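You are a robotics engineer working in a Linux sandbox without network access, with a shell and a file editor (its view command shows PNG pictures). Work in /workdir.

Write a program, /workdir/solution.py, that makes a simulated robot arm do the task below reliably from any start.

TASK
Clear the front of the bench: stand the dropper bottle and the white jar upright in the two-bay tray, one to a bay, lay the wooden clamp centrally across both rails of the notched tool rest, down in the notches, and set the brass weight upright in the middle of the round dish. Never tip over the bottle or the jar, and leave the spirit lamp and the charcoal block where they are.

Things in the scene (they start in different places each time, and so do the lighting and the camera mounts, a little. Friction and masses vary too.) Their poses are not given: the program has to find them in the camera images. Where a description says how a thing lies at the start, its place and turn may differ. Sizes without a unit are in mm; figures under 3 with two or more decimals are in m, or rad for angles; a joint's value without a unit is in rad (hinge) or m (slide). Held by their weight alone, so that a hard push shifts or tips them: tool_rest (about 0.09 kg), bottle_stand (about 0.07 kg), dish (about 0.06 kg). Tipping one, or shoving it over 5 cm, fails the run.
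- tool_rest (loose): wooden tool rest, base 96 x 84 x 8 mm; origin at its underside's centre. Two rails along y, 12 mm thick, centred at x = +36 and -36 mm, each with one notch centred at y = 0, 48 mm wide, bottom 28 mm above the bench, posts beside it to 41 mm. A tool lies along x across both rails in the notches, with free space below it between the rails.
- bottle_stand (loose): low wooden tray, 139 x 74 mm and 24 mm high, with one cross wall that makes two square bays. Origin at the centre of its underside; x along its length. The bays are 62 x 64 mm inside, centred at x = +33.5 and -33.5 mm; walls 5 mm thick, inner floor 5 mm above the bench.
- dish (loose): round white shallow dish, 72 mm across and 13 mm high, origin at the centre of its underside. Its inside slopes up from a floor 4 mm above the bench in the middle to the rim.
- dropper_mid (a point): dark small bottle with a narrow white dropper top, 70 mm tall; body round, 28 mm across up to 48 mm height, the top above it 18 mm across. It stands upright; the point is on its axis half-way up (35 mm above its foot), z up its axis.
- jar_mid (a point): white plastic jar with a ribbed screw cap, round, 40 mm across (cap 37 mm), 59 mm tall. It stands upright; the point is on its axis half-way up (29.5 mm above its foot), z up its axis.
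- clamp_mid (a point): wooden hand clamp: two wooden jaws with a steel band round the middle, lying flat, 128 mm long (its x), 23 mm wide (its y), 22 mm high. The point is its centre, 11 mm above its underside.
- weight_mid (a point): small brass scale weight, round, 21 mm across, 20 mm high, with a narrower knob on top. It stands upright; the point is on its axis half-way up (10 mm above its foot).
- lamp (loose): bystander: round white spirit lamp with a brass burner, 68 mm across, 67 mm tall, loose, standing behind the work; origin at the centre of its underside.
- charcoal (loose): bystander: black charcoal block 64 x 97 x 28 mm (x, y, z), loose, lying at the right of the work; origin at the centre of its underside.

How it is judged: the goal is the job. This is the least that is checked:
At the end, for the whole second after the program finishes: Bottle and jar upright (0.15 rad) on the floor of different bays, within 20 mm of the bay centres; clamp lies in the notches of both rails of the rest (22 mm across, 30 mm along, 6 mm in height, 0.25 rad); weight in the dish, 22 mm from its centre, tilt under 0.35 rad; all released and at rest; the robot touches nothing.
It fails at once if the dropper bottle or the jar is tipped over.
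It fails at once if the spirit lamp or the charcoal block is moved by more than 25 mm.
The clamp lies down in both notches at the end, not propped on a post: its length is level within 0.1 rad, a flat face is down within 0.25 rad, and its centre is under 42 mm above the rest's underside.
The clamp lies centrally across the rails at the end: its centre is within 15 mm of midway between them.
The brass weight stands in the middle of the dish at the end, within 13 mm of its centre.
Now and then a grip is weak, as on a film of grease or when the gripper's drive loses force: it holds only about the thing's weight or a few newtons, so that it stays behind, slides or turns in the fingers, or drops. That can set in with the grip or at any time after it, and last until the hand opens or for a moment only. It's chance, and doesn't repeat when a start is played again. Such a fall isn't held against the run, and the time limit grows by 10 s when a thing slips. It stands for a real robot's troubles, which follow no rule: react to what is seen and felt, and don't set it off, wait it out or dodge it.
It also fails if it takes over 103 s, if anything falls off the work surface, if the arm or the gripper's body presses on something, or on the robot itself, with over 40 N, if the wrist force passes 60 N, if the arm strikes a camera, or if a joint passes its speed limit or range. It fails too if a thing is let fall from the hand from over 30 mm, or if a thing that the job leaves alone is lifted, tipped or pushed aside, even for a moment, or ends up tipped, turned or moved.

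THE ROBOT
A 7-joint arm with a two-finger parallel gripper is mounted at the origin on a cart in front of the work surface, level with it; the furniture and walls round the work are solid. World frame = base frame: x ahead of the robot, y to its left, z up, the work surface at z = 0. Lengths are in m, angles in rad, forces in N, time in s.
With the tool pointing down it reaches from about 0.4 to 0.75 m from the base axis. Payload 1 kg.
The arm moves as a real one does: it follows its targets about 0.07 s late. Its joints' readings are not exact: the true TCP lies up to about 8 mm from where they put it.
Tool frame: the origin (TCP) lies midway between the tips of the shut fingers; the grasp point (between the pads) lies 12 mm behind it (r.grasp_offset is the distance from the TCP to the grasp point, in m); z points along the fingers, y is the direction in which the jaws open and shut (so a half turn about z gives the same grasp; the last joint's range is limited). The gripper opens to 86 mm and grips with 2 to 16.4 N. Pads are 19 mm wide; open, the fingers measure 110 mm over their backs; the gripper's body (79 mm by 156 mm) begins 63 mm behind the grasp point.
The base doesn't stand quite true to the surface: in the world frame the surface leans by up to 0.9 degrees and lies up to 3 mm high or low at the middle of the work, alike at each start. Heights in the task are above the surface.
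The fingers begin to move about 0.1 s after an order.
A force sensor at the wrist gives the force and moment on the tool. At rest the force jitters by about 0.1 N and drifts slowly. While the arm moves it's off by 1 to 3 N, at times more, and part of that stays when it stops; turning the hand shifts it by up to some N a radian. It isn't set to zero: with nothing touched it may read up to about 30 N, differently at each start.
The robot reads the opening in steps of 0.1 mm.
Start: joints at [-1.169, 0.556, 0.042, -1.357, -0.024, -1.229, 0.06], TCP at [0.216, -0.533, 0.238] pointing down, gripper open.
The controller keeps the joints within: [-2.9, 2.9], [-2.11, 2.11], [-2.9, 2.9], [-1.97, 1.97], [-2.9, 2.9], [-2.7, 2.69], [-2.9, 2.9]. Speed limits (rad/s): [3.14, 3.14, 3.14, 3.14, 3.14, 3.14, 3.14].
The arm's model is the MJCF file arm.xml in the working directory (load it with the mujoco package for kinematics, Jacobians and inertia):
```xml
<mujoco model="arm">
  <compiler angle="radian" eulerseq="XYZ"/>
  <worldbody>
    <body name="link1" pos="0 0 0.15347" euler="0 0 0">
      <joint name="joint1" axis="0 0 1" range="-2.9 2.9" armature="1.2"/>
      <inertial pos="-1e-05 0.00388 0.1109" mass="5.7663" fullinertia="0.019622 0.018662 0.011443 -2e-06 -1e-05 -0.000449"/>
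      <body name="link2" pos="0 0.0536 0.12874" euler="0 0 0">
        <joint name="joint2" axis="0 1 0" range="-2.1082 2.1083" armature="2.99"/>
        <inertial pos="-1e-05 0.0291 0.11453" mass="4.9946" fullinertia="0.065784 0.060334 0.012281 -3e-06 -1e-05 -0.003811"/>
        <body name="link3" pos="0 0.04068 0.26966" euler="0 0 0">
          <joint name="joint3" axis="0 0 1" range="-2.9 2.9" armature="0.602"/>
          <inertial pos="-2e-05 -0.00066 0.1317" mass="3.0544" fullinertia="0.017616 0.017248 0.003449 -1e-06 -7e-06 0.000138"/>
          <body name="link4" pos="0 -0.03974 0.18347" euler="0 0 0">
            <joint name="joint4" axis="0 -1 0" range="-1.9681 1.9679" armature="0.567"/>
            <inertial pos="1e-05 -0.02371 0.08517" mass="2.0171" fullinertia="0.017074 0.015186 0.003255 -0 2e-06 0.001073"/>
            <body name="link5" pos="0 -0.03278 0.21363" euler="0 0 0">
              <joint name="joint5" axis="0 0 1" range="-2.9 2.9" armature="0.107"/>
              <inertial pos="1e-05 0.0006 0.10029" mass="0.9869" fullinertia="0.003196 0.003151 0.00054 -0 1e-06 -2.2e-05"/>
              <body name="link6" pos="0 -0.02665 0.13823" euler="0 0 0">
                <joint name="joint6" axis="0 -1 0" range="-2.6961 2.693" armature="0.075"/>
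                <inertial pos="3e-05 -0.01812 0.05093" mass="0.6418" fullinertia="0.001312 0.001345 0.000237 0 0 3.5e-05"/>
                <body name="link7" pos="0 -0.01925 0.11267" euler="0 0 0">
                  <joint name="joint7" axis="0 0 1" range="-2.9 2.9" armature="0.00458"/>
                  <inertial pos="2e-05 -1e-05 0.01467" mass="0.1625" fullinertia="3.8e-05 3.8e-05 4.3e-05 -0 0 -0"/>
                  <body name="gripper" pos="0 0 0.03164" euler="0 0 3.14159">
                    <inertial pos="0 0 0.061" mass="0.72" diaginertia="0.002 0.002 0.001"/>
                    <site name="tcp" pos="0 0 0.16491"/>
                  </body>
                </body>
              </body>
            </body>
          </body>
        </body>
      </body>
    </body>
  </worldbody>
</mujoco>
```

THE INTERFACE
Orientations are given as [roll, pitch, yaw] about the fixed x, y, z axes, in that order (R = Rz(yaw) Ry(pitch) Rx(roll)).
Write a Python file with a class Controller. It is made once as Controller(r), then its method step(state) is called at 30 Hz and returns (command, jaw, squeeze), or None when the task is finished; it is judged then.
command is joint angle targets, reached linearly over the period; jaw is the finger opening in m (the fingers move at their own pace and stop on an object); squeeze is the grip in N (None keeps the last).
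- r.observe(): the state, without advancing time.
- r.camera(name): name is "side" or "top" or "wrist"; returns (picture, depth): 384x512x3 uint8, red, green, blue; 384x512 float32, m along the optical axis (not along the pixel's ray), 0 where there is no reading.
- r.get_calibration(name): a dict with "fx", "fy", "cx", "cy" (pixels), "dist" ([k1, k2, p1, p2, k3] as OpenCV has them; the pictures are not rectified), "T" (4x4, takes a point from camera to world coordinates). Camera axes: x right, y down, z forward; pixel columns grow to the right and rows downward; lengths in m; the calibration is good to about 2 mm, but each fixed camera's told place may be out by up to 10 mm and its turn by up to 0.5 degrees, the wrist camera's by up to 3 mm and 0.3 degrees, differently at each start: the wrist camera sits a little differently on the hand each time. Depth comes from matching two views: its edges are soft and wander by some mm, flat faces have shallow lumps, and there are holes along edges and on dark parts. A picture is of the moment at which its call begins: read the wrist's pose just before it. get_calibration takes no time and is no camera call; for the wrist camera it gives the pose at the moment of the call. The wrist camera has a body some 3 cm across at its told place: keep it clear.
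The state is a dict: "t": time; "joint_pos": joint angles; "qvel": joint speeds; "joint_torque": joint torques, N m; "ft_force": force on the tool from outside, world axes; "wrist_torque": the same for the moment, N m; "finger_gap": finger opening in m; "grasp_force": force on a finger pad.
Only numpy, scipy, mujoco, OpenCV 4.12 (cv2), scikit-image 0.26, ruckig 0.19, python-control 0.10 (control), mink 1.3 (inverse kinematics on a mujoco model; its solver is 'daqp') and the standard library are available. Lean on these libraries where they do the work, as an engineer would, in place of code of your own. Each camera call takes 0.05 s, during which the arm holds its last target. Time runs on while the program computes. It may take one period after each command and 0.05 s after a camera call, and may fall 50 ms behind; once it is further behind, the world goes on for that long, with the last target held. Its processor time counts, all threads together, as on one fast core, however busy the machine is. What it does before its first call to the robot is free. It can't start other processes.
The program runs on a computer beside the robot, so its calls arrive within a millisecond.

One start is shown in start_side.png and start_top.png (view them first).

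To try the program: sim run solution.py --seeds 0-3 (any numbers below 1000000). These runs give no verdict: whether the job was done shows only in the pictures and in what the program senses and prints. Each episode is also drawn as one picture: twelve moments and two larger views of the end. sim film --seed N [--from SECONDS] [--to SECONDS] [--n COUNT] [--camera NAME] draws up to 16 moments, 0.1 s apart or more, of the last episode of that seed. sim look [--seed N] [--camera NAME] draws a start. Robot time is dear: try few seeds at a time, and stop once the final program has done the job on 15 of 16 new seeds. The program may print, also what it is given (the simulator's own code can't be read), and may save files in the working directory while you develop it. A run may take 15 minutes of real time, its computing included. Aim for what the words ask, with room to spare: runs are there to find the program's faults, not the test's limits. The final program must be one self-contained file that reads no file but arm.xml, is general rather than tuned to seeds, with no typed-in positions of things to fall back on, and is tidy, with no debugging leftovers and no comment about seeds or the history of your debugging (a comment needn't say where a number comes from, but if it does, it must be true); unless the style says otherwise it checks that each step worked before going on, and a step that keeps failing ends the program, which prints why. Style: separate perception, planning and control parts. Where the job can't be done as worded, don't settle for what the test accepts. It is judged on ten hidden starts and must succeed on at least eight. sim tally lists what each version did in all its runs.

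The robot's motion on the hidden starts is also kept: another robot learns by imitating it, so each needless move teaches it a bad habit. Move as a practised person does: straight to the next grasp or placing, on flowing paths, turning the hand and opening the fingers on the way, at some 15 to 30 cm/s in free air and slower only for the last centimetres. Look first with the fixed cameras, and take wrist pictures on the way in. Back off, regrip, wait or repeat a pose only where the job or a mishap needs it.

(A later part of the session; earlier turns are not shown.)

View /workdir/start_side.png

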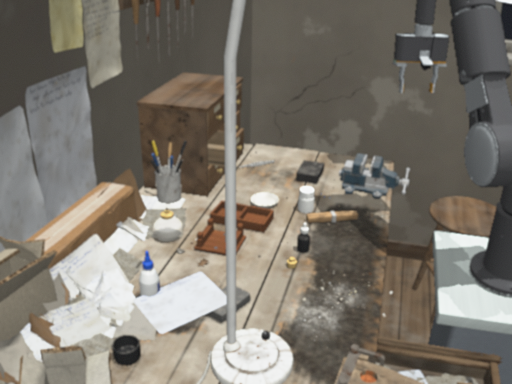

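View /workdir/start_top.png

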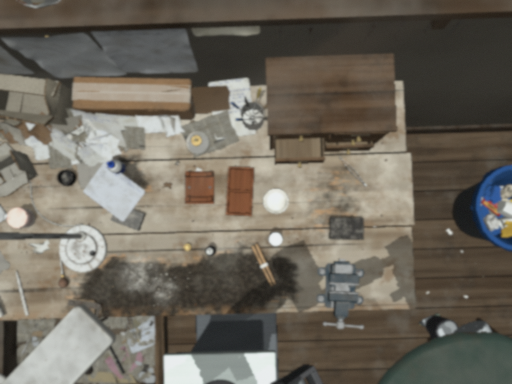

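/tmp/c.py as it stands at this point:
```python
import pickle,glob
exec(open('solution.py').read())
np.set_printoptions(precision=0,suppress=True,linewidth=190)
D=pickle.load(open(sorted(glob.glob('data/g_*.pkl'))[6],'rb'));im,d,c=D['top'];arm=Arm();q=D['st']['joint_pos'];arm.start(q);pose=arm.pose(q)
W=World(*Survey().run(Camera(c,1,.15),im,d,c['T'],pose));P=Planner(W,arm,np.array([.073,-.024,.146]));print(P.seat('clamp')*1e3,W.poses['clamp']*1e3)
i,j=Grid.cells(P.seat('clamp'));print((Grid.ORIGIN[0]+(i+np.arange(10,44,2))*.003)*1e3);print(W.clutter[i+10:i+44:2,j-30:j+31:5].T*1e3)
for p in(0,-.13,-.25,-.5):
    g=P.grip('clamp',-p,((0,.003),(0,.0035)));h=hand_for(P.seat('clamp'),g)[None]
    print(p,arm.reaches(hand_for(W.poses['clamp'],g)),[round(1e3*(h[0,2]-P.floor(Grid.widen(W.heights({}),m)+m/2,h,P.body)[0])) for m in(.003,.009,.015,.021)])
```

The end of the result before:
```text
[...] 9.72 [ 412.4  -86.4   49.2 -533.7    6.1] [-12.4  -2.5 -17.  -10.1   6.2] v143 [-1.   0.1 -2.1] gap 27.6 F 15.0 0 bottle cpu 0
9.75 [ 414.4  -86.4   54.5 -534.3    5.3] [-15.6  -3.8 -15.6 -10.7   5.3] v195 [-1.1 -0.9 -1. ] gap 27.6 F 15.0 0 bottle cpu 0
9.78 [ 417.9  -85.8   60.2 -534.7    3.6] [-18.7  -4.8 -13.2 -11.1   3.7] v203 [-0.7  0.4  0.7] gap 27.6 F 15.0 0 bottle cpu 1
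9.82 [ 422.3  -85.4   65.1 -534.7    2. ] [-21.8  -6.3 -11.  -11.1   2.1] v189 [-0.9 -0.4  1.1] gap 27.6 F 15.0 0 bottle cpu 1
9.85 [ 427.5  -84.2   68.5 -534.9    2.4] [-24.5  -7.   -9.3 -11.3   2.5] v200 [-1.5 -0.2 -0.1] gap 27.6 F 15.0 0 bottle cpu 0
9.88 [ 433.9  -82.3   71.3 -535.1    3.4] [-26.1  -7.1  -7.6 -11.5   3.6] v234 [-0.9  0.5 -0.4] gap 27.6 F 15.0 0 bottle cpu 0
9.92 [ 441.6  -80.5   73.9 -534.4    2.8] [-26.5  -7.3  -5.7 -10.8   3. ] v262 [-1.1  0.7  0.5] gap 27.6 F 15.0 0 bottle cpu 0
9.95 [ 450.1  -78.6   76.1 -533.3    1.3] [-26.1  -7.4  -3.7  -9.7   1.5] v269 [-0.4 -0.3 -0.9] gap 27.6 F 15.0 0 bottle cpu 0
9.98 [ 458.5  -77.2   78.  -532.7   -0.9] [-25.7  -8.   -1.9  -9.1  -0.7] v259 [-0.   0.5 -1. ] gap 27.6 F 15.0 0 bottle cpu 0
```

```bash
cd /workdir && cat dev/clear.py; sim film --seed 19 --from 2.6 --to 4.4 --n 6 --camera top
```

View /workdir/pics/film_47_19.png

```text
import pickle,sys,glob
exec(open('solution.py').read())
from scipy.spatial import cKDTree
sv=Survey()
SP=[(3,(0,0,z),.06) for z in(0,.06,.12)]+[(4,(0,y,0),.056) for y in(-.025,.03,.085)]+[(4,(0,-.033,z),.04) for z in(.06,.1,.14,.18,.22)]+[(5,(0,0,z),.036) for z in(.04,.08,.12)]+[(6,(0,y,0),.04) for y in (-.015,.025,.065)]
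for f in (sys.argv[1:] or sorted(glob.glob('data/r_*.pkl'))):
    L=pickle.load(open(f,'rb'));arm=Arm();ps=L['pics'];n,st,im,d,c=ps[0];p0=arm.pose(st['joint_pos'])
    W=World(*sv.run(Camera(c,1,.15),im,d,c['T'],p0));n,st,im,d,c=ps[1];w=WristCamera(c,arm.frame(st['joint_pos']),d,st['finger_gap']);Q=[]
    cl=Grid.widen(W.clutter,.03)
    for n,st,im,d,c in ps[1:]:
        F=arm.frame(st['joint_pos']);pl,v,h=w.views(d,F,st['finger_gap']);p=v.points[(v.points[:,2]>.02)&(cl[Grid.cells(v.points)]>.02)]
        l=(p-F[:3,3])@F[:3,:3];Q.append(p[~((abs(l[:,0])<.07)&(abs(l[:,1])<.09)&(l[:,2]>-.03)&(l[:,0]<.03))&~((abs(l[:,1])<.02)&(abs(l[:,0])<.07)&(abs(l[:,2]-.01)<.02))])
    Q=np.vstack(Q);u,k=np.unique((Q/.003).round().astype(int),axis=0,return_counts=True);Q=u[k>=5]*.003
    r=dict(cam=(9,0),body=(9,0),lamp=(9,0),pole=(9,0));V=[]
    for l in L['log']:
        F=arm.frame(l[0]['joint_pos']);p=(Q-F[:3,3])@F[:3,:3];p=p[abs(p).max(1)<.25];t=l[0]['t']
        if len(p):
            r['cam']=min(r['cam'],(np.linalg.norm(p-w.mount[:3,3],axis=1).min()-.015,t));r['body']=min(r['body'],(box(*p.T,.079,.156,.0745,.17).min(),t))
        for b,oo,rr in SP:
            q=arm.data.xpos[b]+arm.data.xmat[b].reshape(3,3)@oo;e=q-[.255,.215,0]
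            r['lamp']=min(r['lamp'],(box((e[1]-e[0])*.7071,(e[0]+e[1])*.7071,e[2],.27,.085,.58,.62)-rr,t));r['pole']=min(r['pole'],(np.hypot(q[0]-.495,q[1]-.375)-rr-.01,t))
    print(f,' '.join('%s %.0f@%.1f'%(k,v[0]*1e3,v[1]) for k,v in r.items()))
picture: /workdir/pics/part_1_19.png
```

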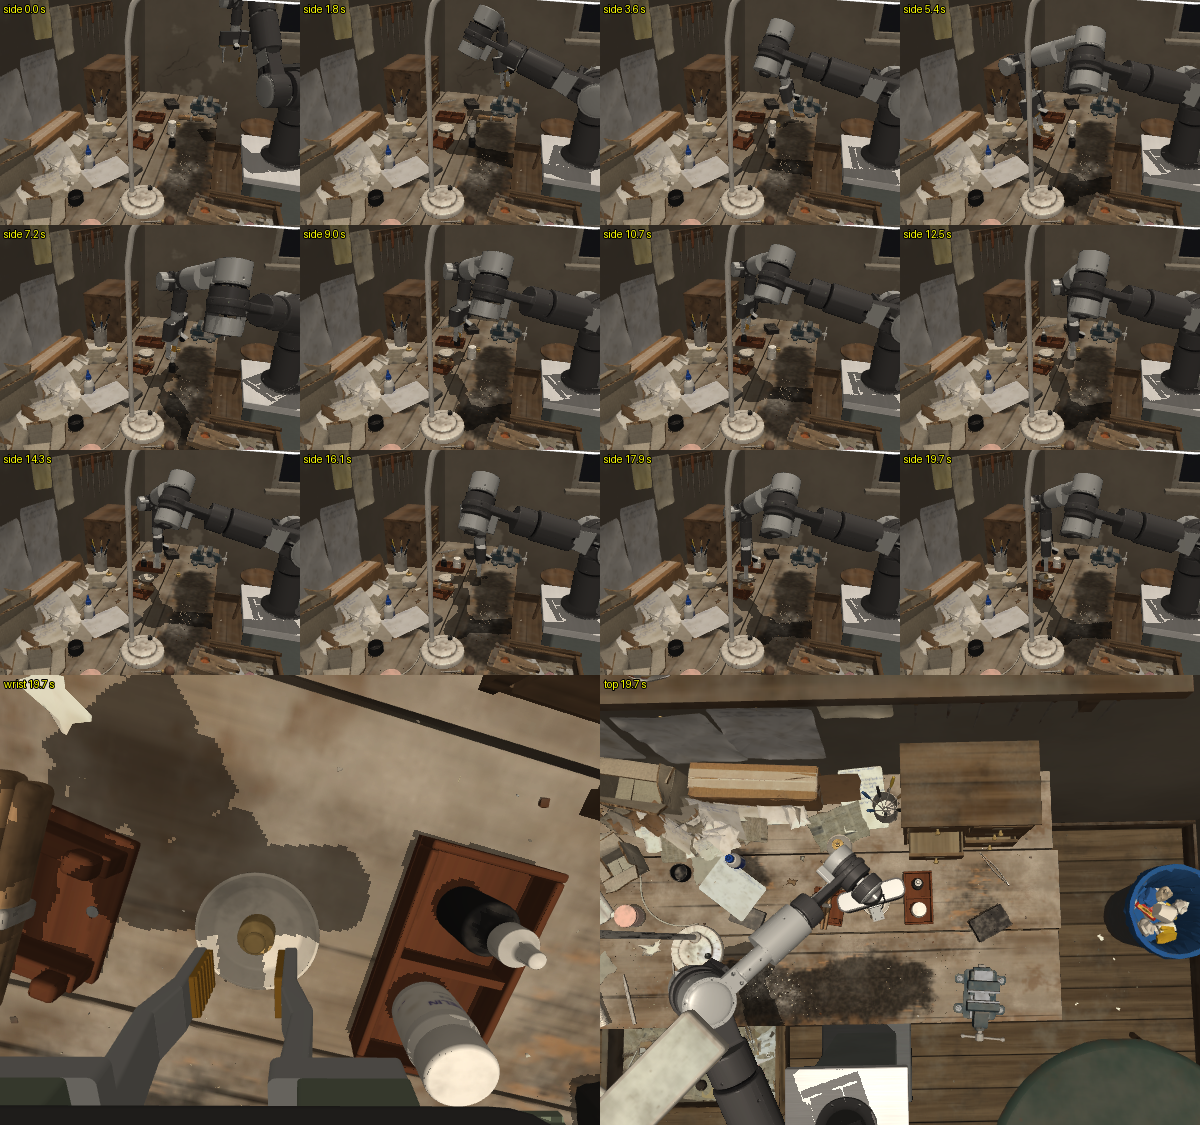

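View /workdir/pics/part_1_19.png

```bash
cd /workdir && cat > /tmp/c4.py <<'E'
import pickle,glob
exec(open('solution.py').read())
np.set_printoptions(precision=2,suppress=True,linewidth=190)
D=pickle.load(open(sorted(glob.glob('data/g_*.pkl'))[19],'rb'));im,d,c=D['top'];arm=Arm();q=D['st']['joint_pos'];arm.start(q);pose=arm.pose(q)
W=World(*Survey().run(Camera(c,1,.15),im,d,c['T'],pose));P=Planner(W,arm,np.array([.073,-.024,.146]))
print(W.poses['clamp'])
for p in (0,.13,-.13,.25,-.25,-.5):
    g=P.grip('clamp',p,((0,.003),(0,.0035)));h=hand_for(P.facings('clamp',W.poses['clamp']),g)
    print(p,h[:,3],P.crowding(W.others('clamp'))(h,P.outline([P.opening('clamp')])),[arm.reaches(x) for x in h],[round(1e3*(h[-1,2]-P.floor(Grid.widen(W.heights({},False),m),h[-1:],P.body)[0])) for m in(.0,.003,.009,.015,.021)])
i,j=Grid.cells(W.poses['clamp']);np.set_printoptions(precision=0);print(W.clutter[i-30:i+22:2,j-44:j-14:2]*1e3)
E
python /tmp/c4.py
```

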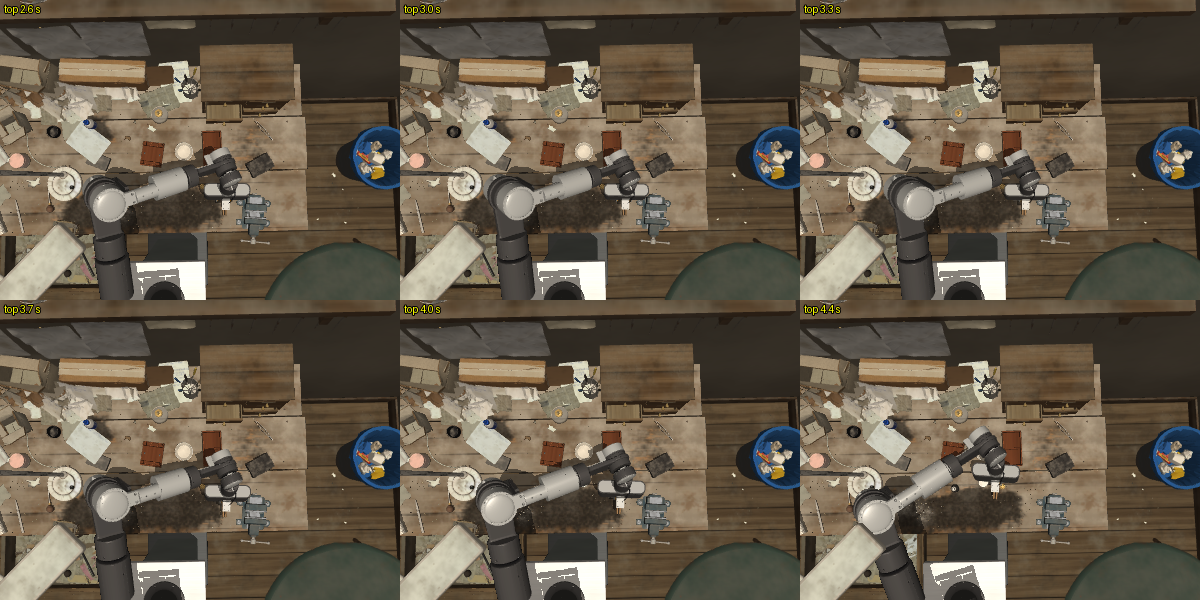

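```text
[ 0.4  -0.23  0.    0.    0.  ]
0 [-3.14  0.  ] [1.91 1.91] [True, True] [2, -4, -4, -4, -4]
0.13 [-3.14  0.  ] [0.41 1.91] [True, True] [3, -5, -7, -7, -8]
-0.13 [-3.14  0.  ] [1.91 0.41] [True, True] [8, 2, 1, 0, 0]
0.25 [-3.14  0.  ] [ 0.11 11.91] [True, True] [-1, -7, -9, -11, -12]
-0.25 [-3.14  0.  ] [11.91  0.11] [True, True] [15, 10, 6, 5, 3]
-0.5 [-3.14  0.  ] [11.91  0.11] [False, np.False_] [55, 54, 38, 21, 13]
[[60. 65. 67. 68. 68. 68. 68. 67. 60. 52. 30. 13. 12. 12.  9.]
 [73. 73. 74. 75. 76. 76. 76. 76. 74. 70. 38. 13. 10. 10.  8.]
 [75. 74. 75. 75. 76. 77. 79. 80. 80. 75. 39. 10.  0.  0.  0.]
 [72. 68. 70. 71. 73. 76. 78. 79. 80. 75. 42.  8.  0.  0.  0.]
 [50. 51. 53. 55. 59. 63. 67. 70. 73. 65. 34.  0.  0.  0.  0.]
 [30. 35. 40. 42. 44. 47. 49. 47. 43. 38. 20.  0.  0.  0.  0.]
 [36. 38. 40. 42. 43. 46. 46. 41. 36. 26. 16.  0.  0.  0.  0.]
 [56. 53. 53. 54. 55. 57. 59. 57. 54. 43. 20.  0.  0.  0.  0.]
 [73. 71. 71. 71. 72. 72. 73. 73. 72. 60. 26.  0.  0.  0.  0.]
 [78. 77. 77. 78. 78. 79. 79. 80. 81. 72. 35.  0.  0.  0.  0.]
 [79. 79. 79. 80. 80. 81. 81. 81. 82. 76. 40.  0.  0.  0.  0.]
 [79. 79. 80. 80. 79. 82. 81. 80. 81. 75. 42. 11.  8.  7.  0.]
 [72. 74. 76. 77. 76. 76. 76. 77. 76. 67. 42. 12. 11. 12.  9.]
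 [62. 67. 67. 68. 68. 67. 67. 67. 62. 43. 20.  9. 11. 12.  9.]
 [60. 64. 64. 64. 62. 61. 61. 59. 50. 31. 12.  7.  8.  8.  0.]
 [60. 62. 63. 63. 60. 59. 59. 56. 44. 22.  9.  0.  0.  0.  0.]
 [55. 57. 56. 56. 55. 54. 53. 43. 25. 12.  0.  0.  0.  0.  0.]
 [40. 45. 46. 45. 42. 38. 33. 21.  8.  0.  0.  0.  0.  0.  0.]
 [23. 32. 36. 32. 26. 18. 10.  0.  0.  0.  0.  0.  0.  0.  0.]
 [10. 16. 17. 12.  0.  0.  0.  0.  0.  0.  0.  0.  0.  0.  0.]
 [ 0.  0.  0.  0.  0.  0.  0.  0.  0.  0.  0.  0.  0.  0.  0.]
 [ 0.  0.  0.  0.  0.  0.  0.  0.  0.  0.  0.  0.  0.  0.  0.]
 [ 0.  0.  0.  0.  0.  0.  0.  0.  0.  0.  0.  0.  0.  0.  0.]
 [ 0.  0.  0.  0.  0.  0.  0.  0.  0.  0.  0.  0.  0.  0.  0.]
 [ 0.  0.  0.  0.  0.  0.  0.  0.  0.  0.  0.  0.  0.  0.  0.]
 [ 0.  0.  0.  0.  0.  0.  0.  0.  0.  0.  0.  0.  0.  0.  0.]]
```

```bash
cd /workdir && md5sum solution.py && sim run solution.py --seeds 100-103
```

```text
074f47aa8da6e104479fede3e99a82b9  solution.py
seed 100: ran (19.41 s, 0.14 s of it while the program computed)
  peaks (forces smoothed over 0.04 s; joint_speed as a share of its limit): {'wrist_N': 4.12, 'joint_speed': 0.52}
  printed:
    Done: all four things were seen in their places.
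seed 101: ran (20.72 s, 0.16 s of it while the program computed)
  peaks (forces smoothed over 0.04 s; joint_speed as a share of its limit): {'wrist_N': 3.93, 'joint_speed': 0.55}
  printed:
    Done: all four things were seen in their places.
seed 102: ran (19.45 s, 0.28 s of it while the program computed)
  peaks (forces smoothed over 0.04 s; joint_speed as a share of its limit): {'wrist_N': 3.66, 'joint_speed': 0.58}
  printed:
    Done: all four things were seen in their places.
seed 103: ran (21.52 s, 0.35 s of it while the program computed)
  peaks (forces smoothed over 0.04 s; joint_speed as a share of its limit): {'wrist_N': 3.7, 'joint_speed': 0.51}
  printed:
    Done: all four things were seen in their places.
seed 100 drawn, picture: /workdir/pics/film_51_100.png
seed 101 drawn, picture: /workdir/pics/film_51_101.png
seed 102 drawn, picture: /workdir/pics/film_51_102.png
seed 103 drawn, picture: /workdir/pics/film_51_103.png
4 run
```

View /workdir/pics/film_51_100.png

View /workdir/pics/film_51_101.png

View /workdir/pics/film_51_102.png

View /workdir/pics/film_51_103.png

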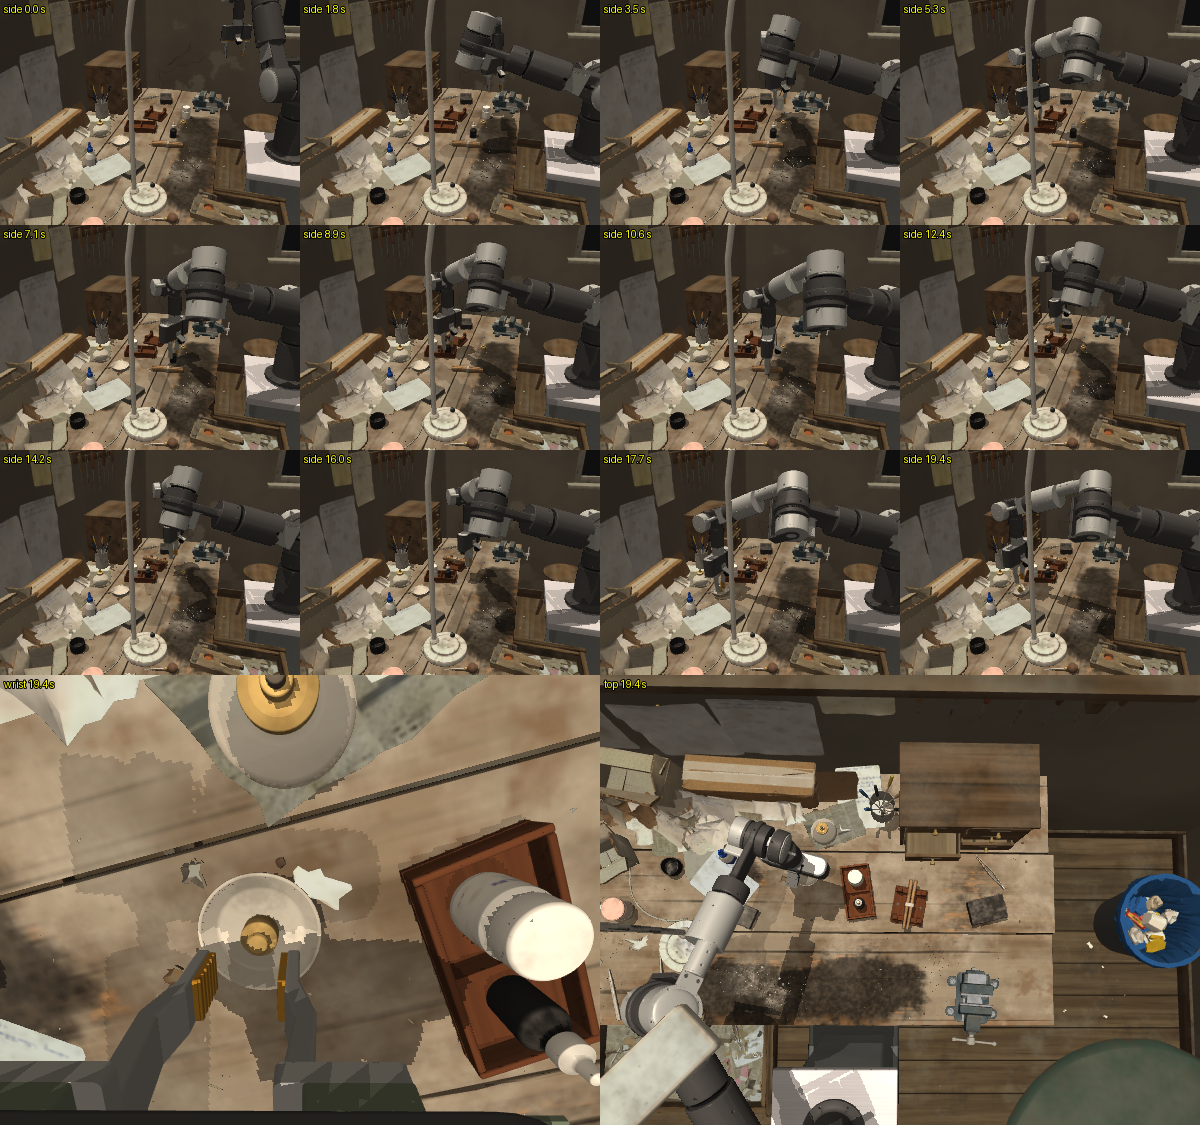

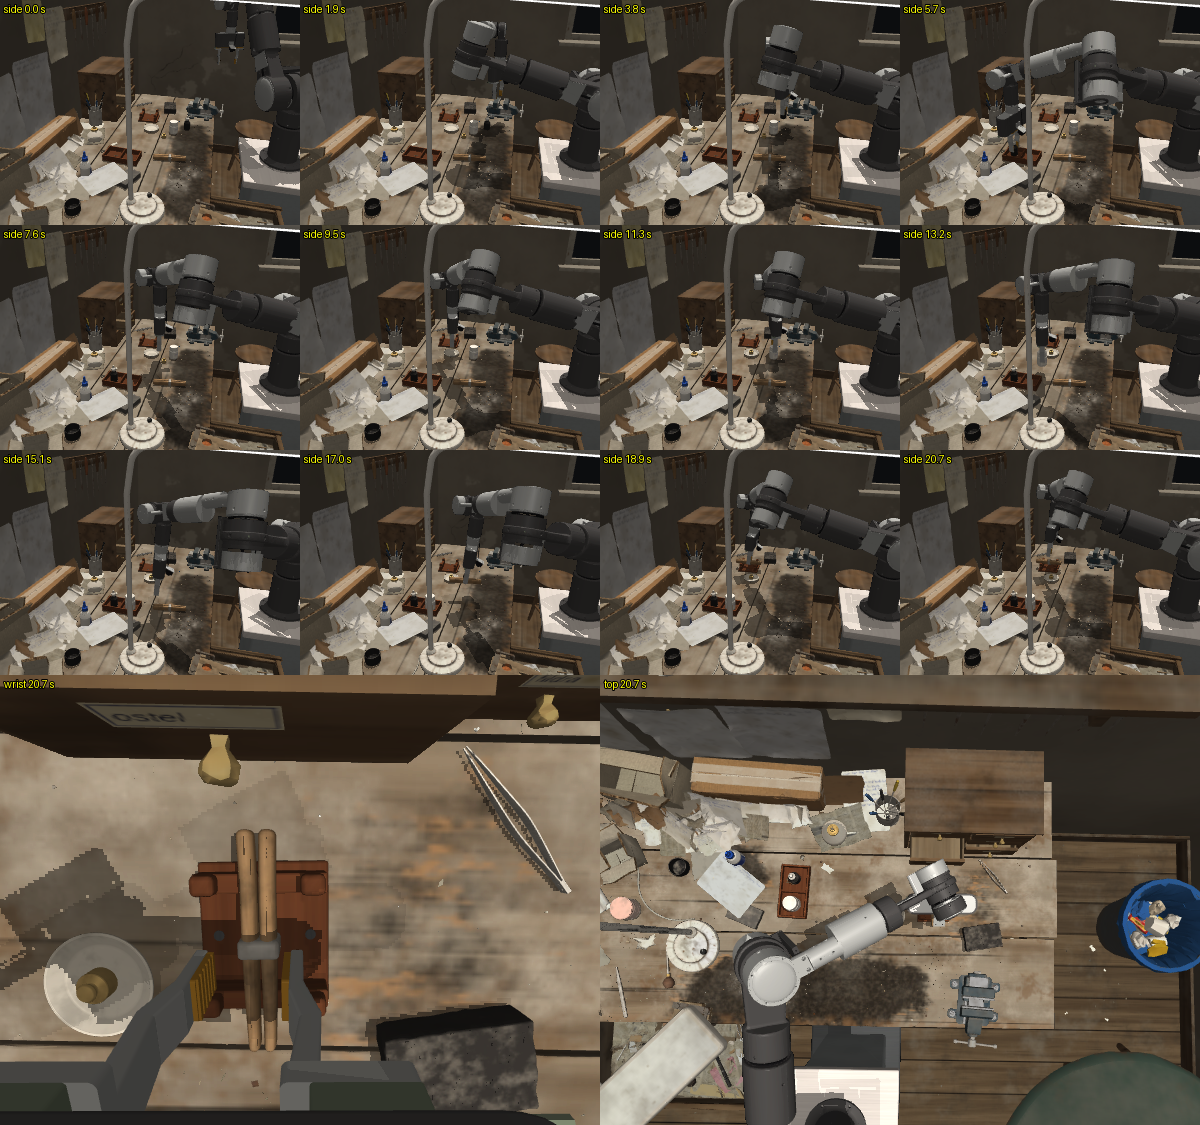

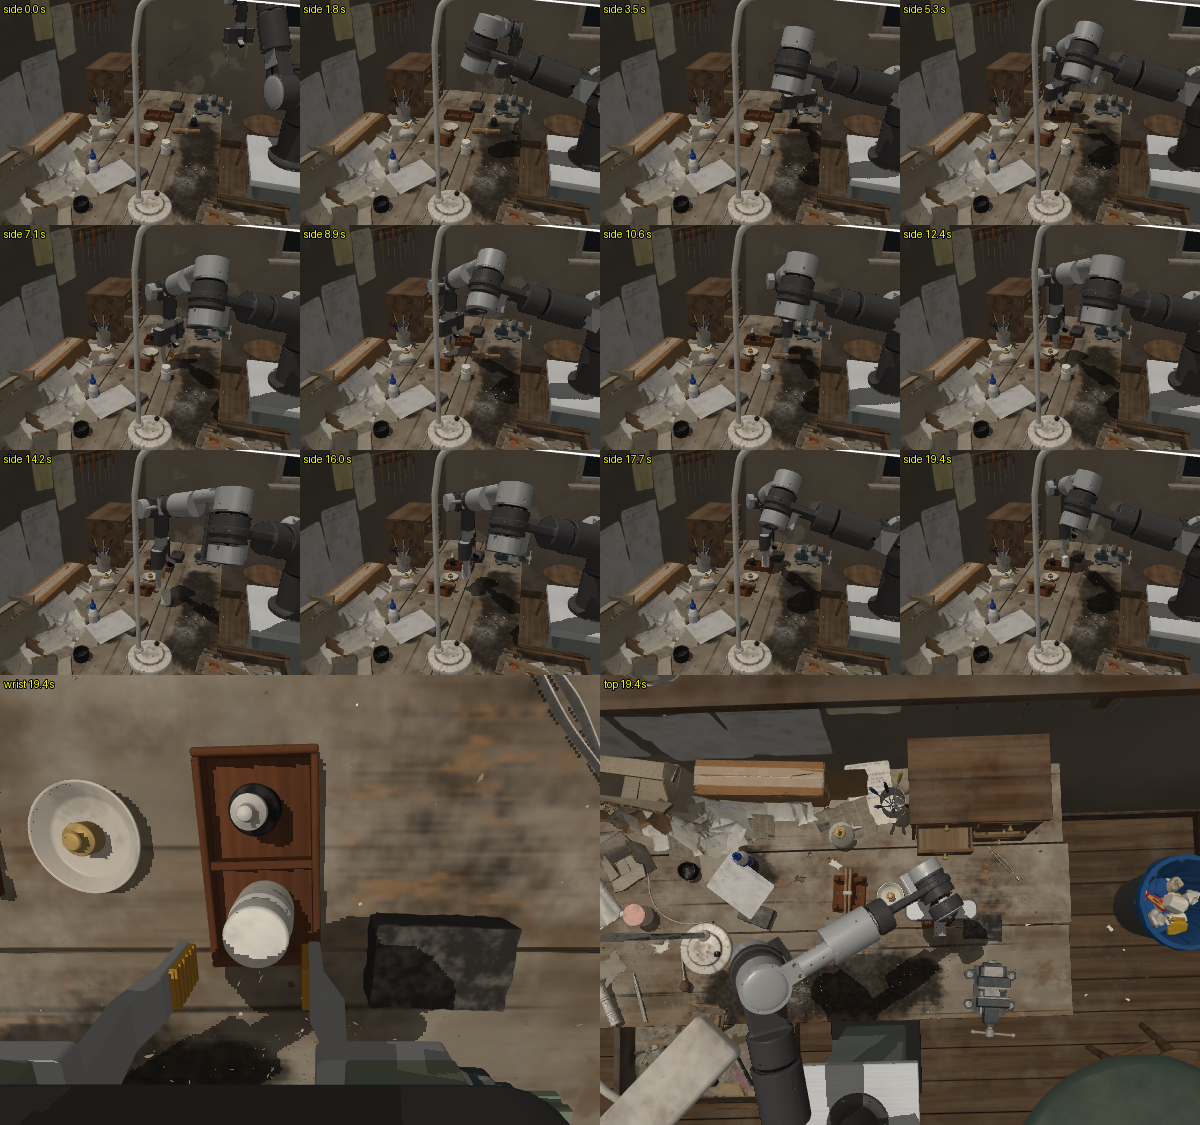

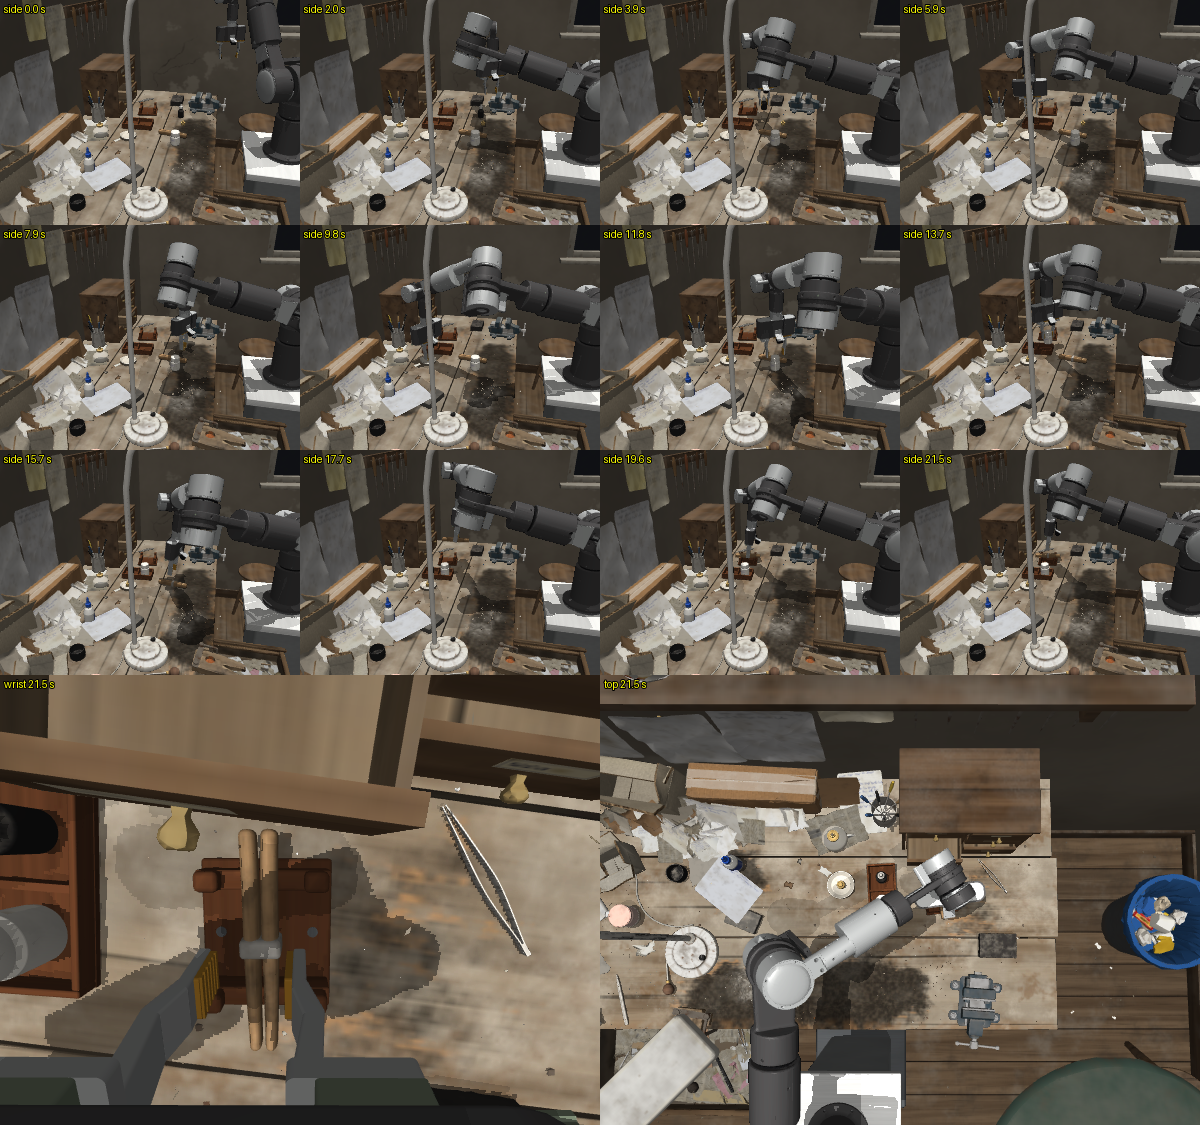

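```bash
cd /workdir && sim run solution.py --seeds 104-107
```

```text
seed 104: ran (20.18 s, 0.15 s of it while the program computed)
  peaks (forces smoothed over 0.04 s; joint_speed as a share of its limit): {'wrist_N': 3.51, 'joint_speed': 0.55}
  printed:
    Done: all four things were seen in their places.
seed 105: ran (20.06 s, 0.19 s of it while the program computed)
  peaks (forces smoothed over 0.04 s; joint_speed as a share of its limit): {'wrist_N': 3.97, 'joint_speed': 0.53}
  printed:
    Done: all four things were seen in their places.
seed 106: ran (19.13 s, 0.13 s of it while the program computed)
  peaks (forces smoothed over 0.04 s; joint_speed as a share of its limit): {'wrist_N': 4.91, 'joint_speed': 0.55}
  printed:
    Done: all four things were seen in their places.
seed 107: ran (18.3 s, 0.13 s of it while the program computed)
  peaks (forces smoothed over 0.04 s; joint_speed as a share of its limit): {'wrist_N': 6.04, 'joint_speed': 0.52}
  printed:
    Done: all four things were seen in their places.
seed 104 drawn, picture: /workdir/pics/film_55_104.png
seed 105 drawn, picture: /workdir/pics/film_55_105.png
seed 106 drawn, picture: /workdir/pics/film_55_106.png
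seed 107 drawn, picture: /workdir/pics/film_55_107.png
4 run
```

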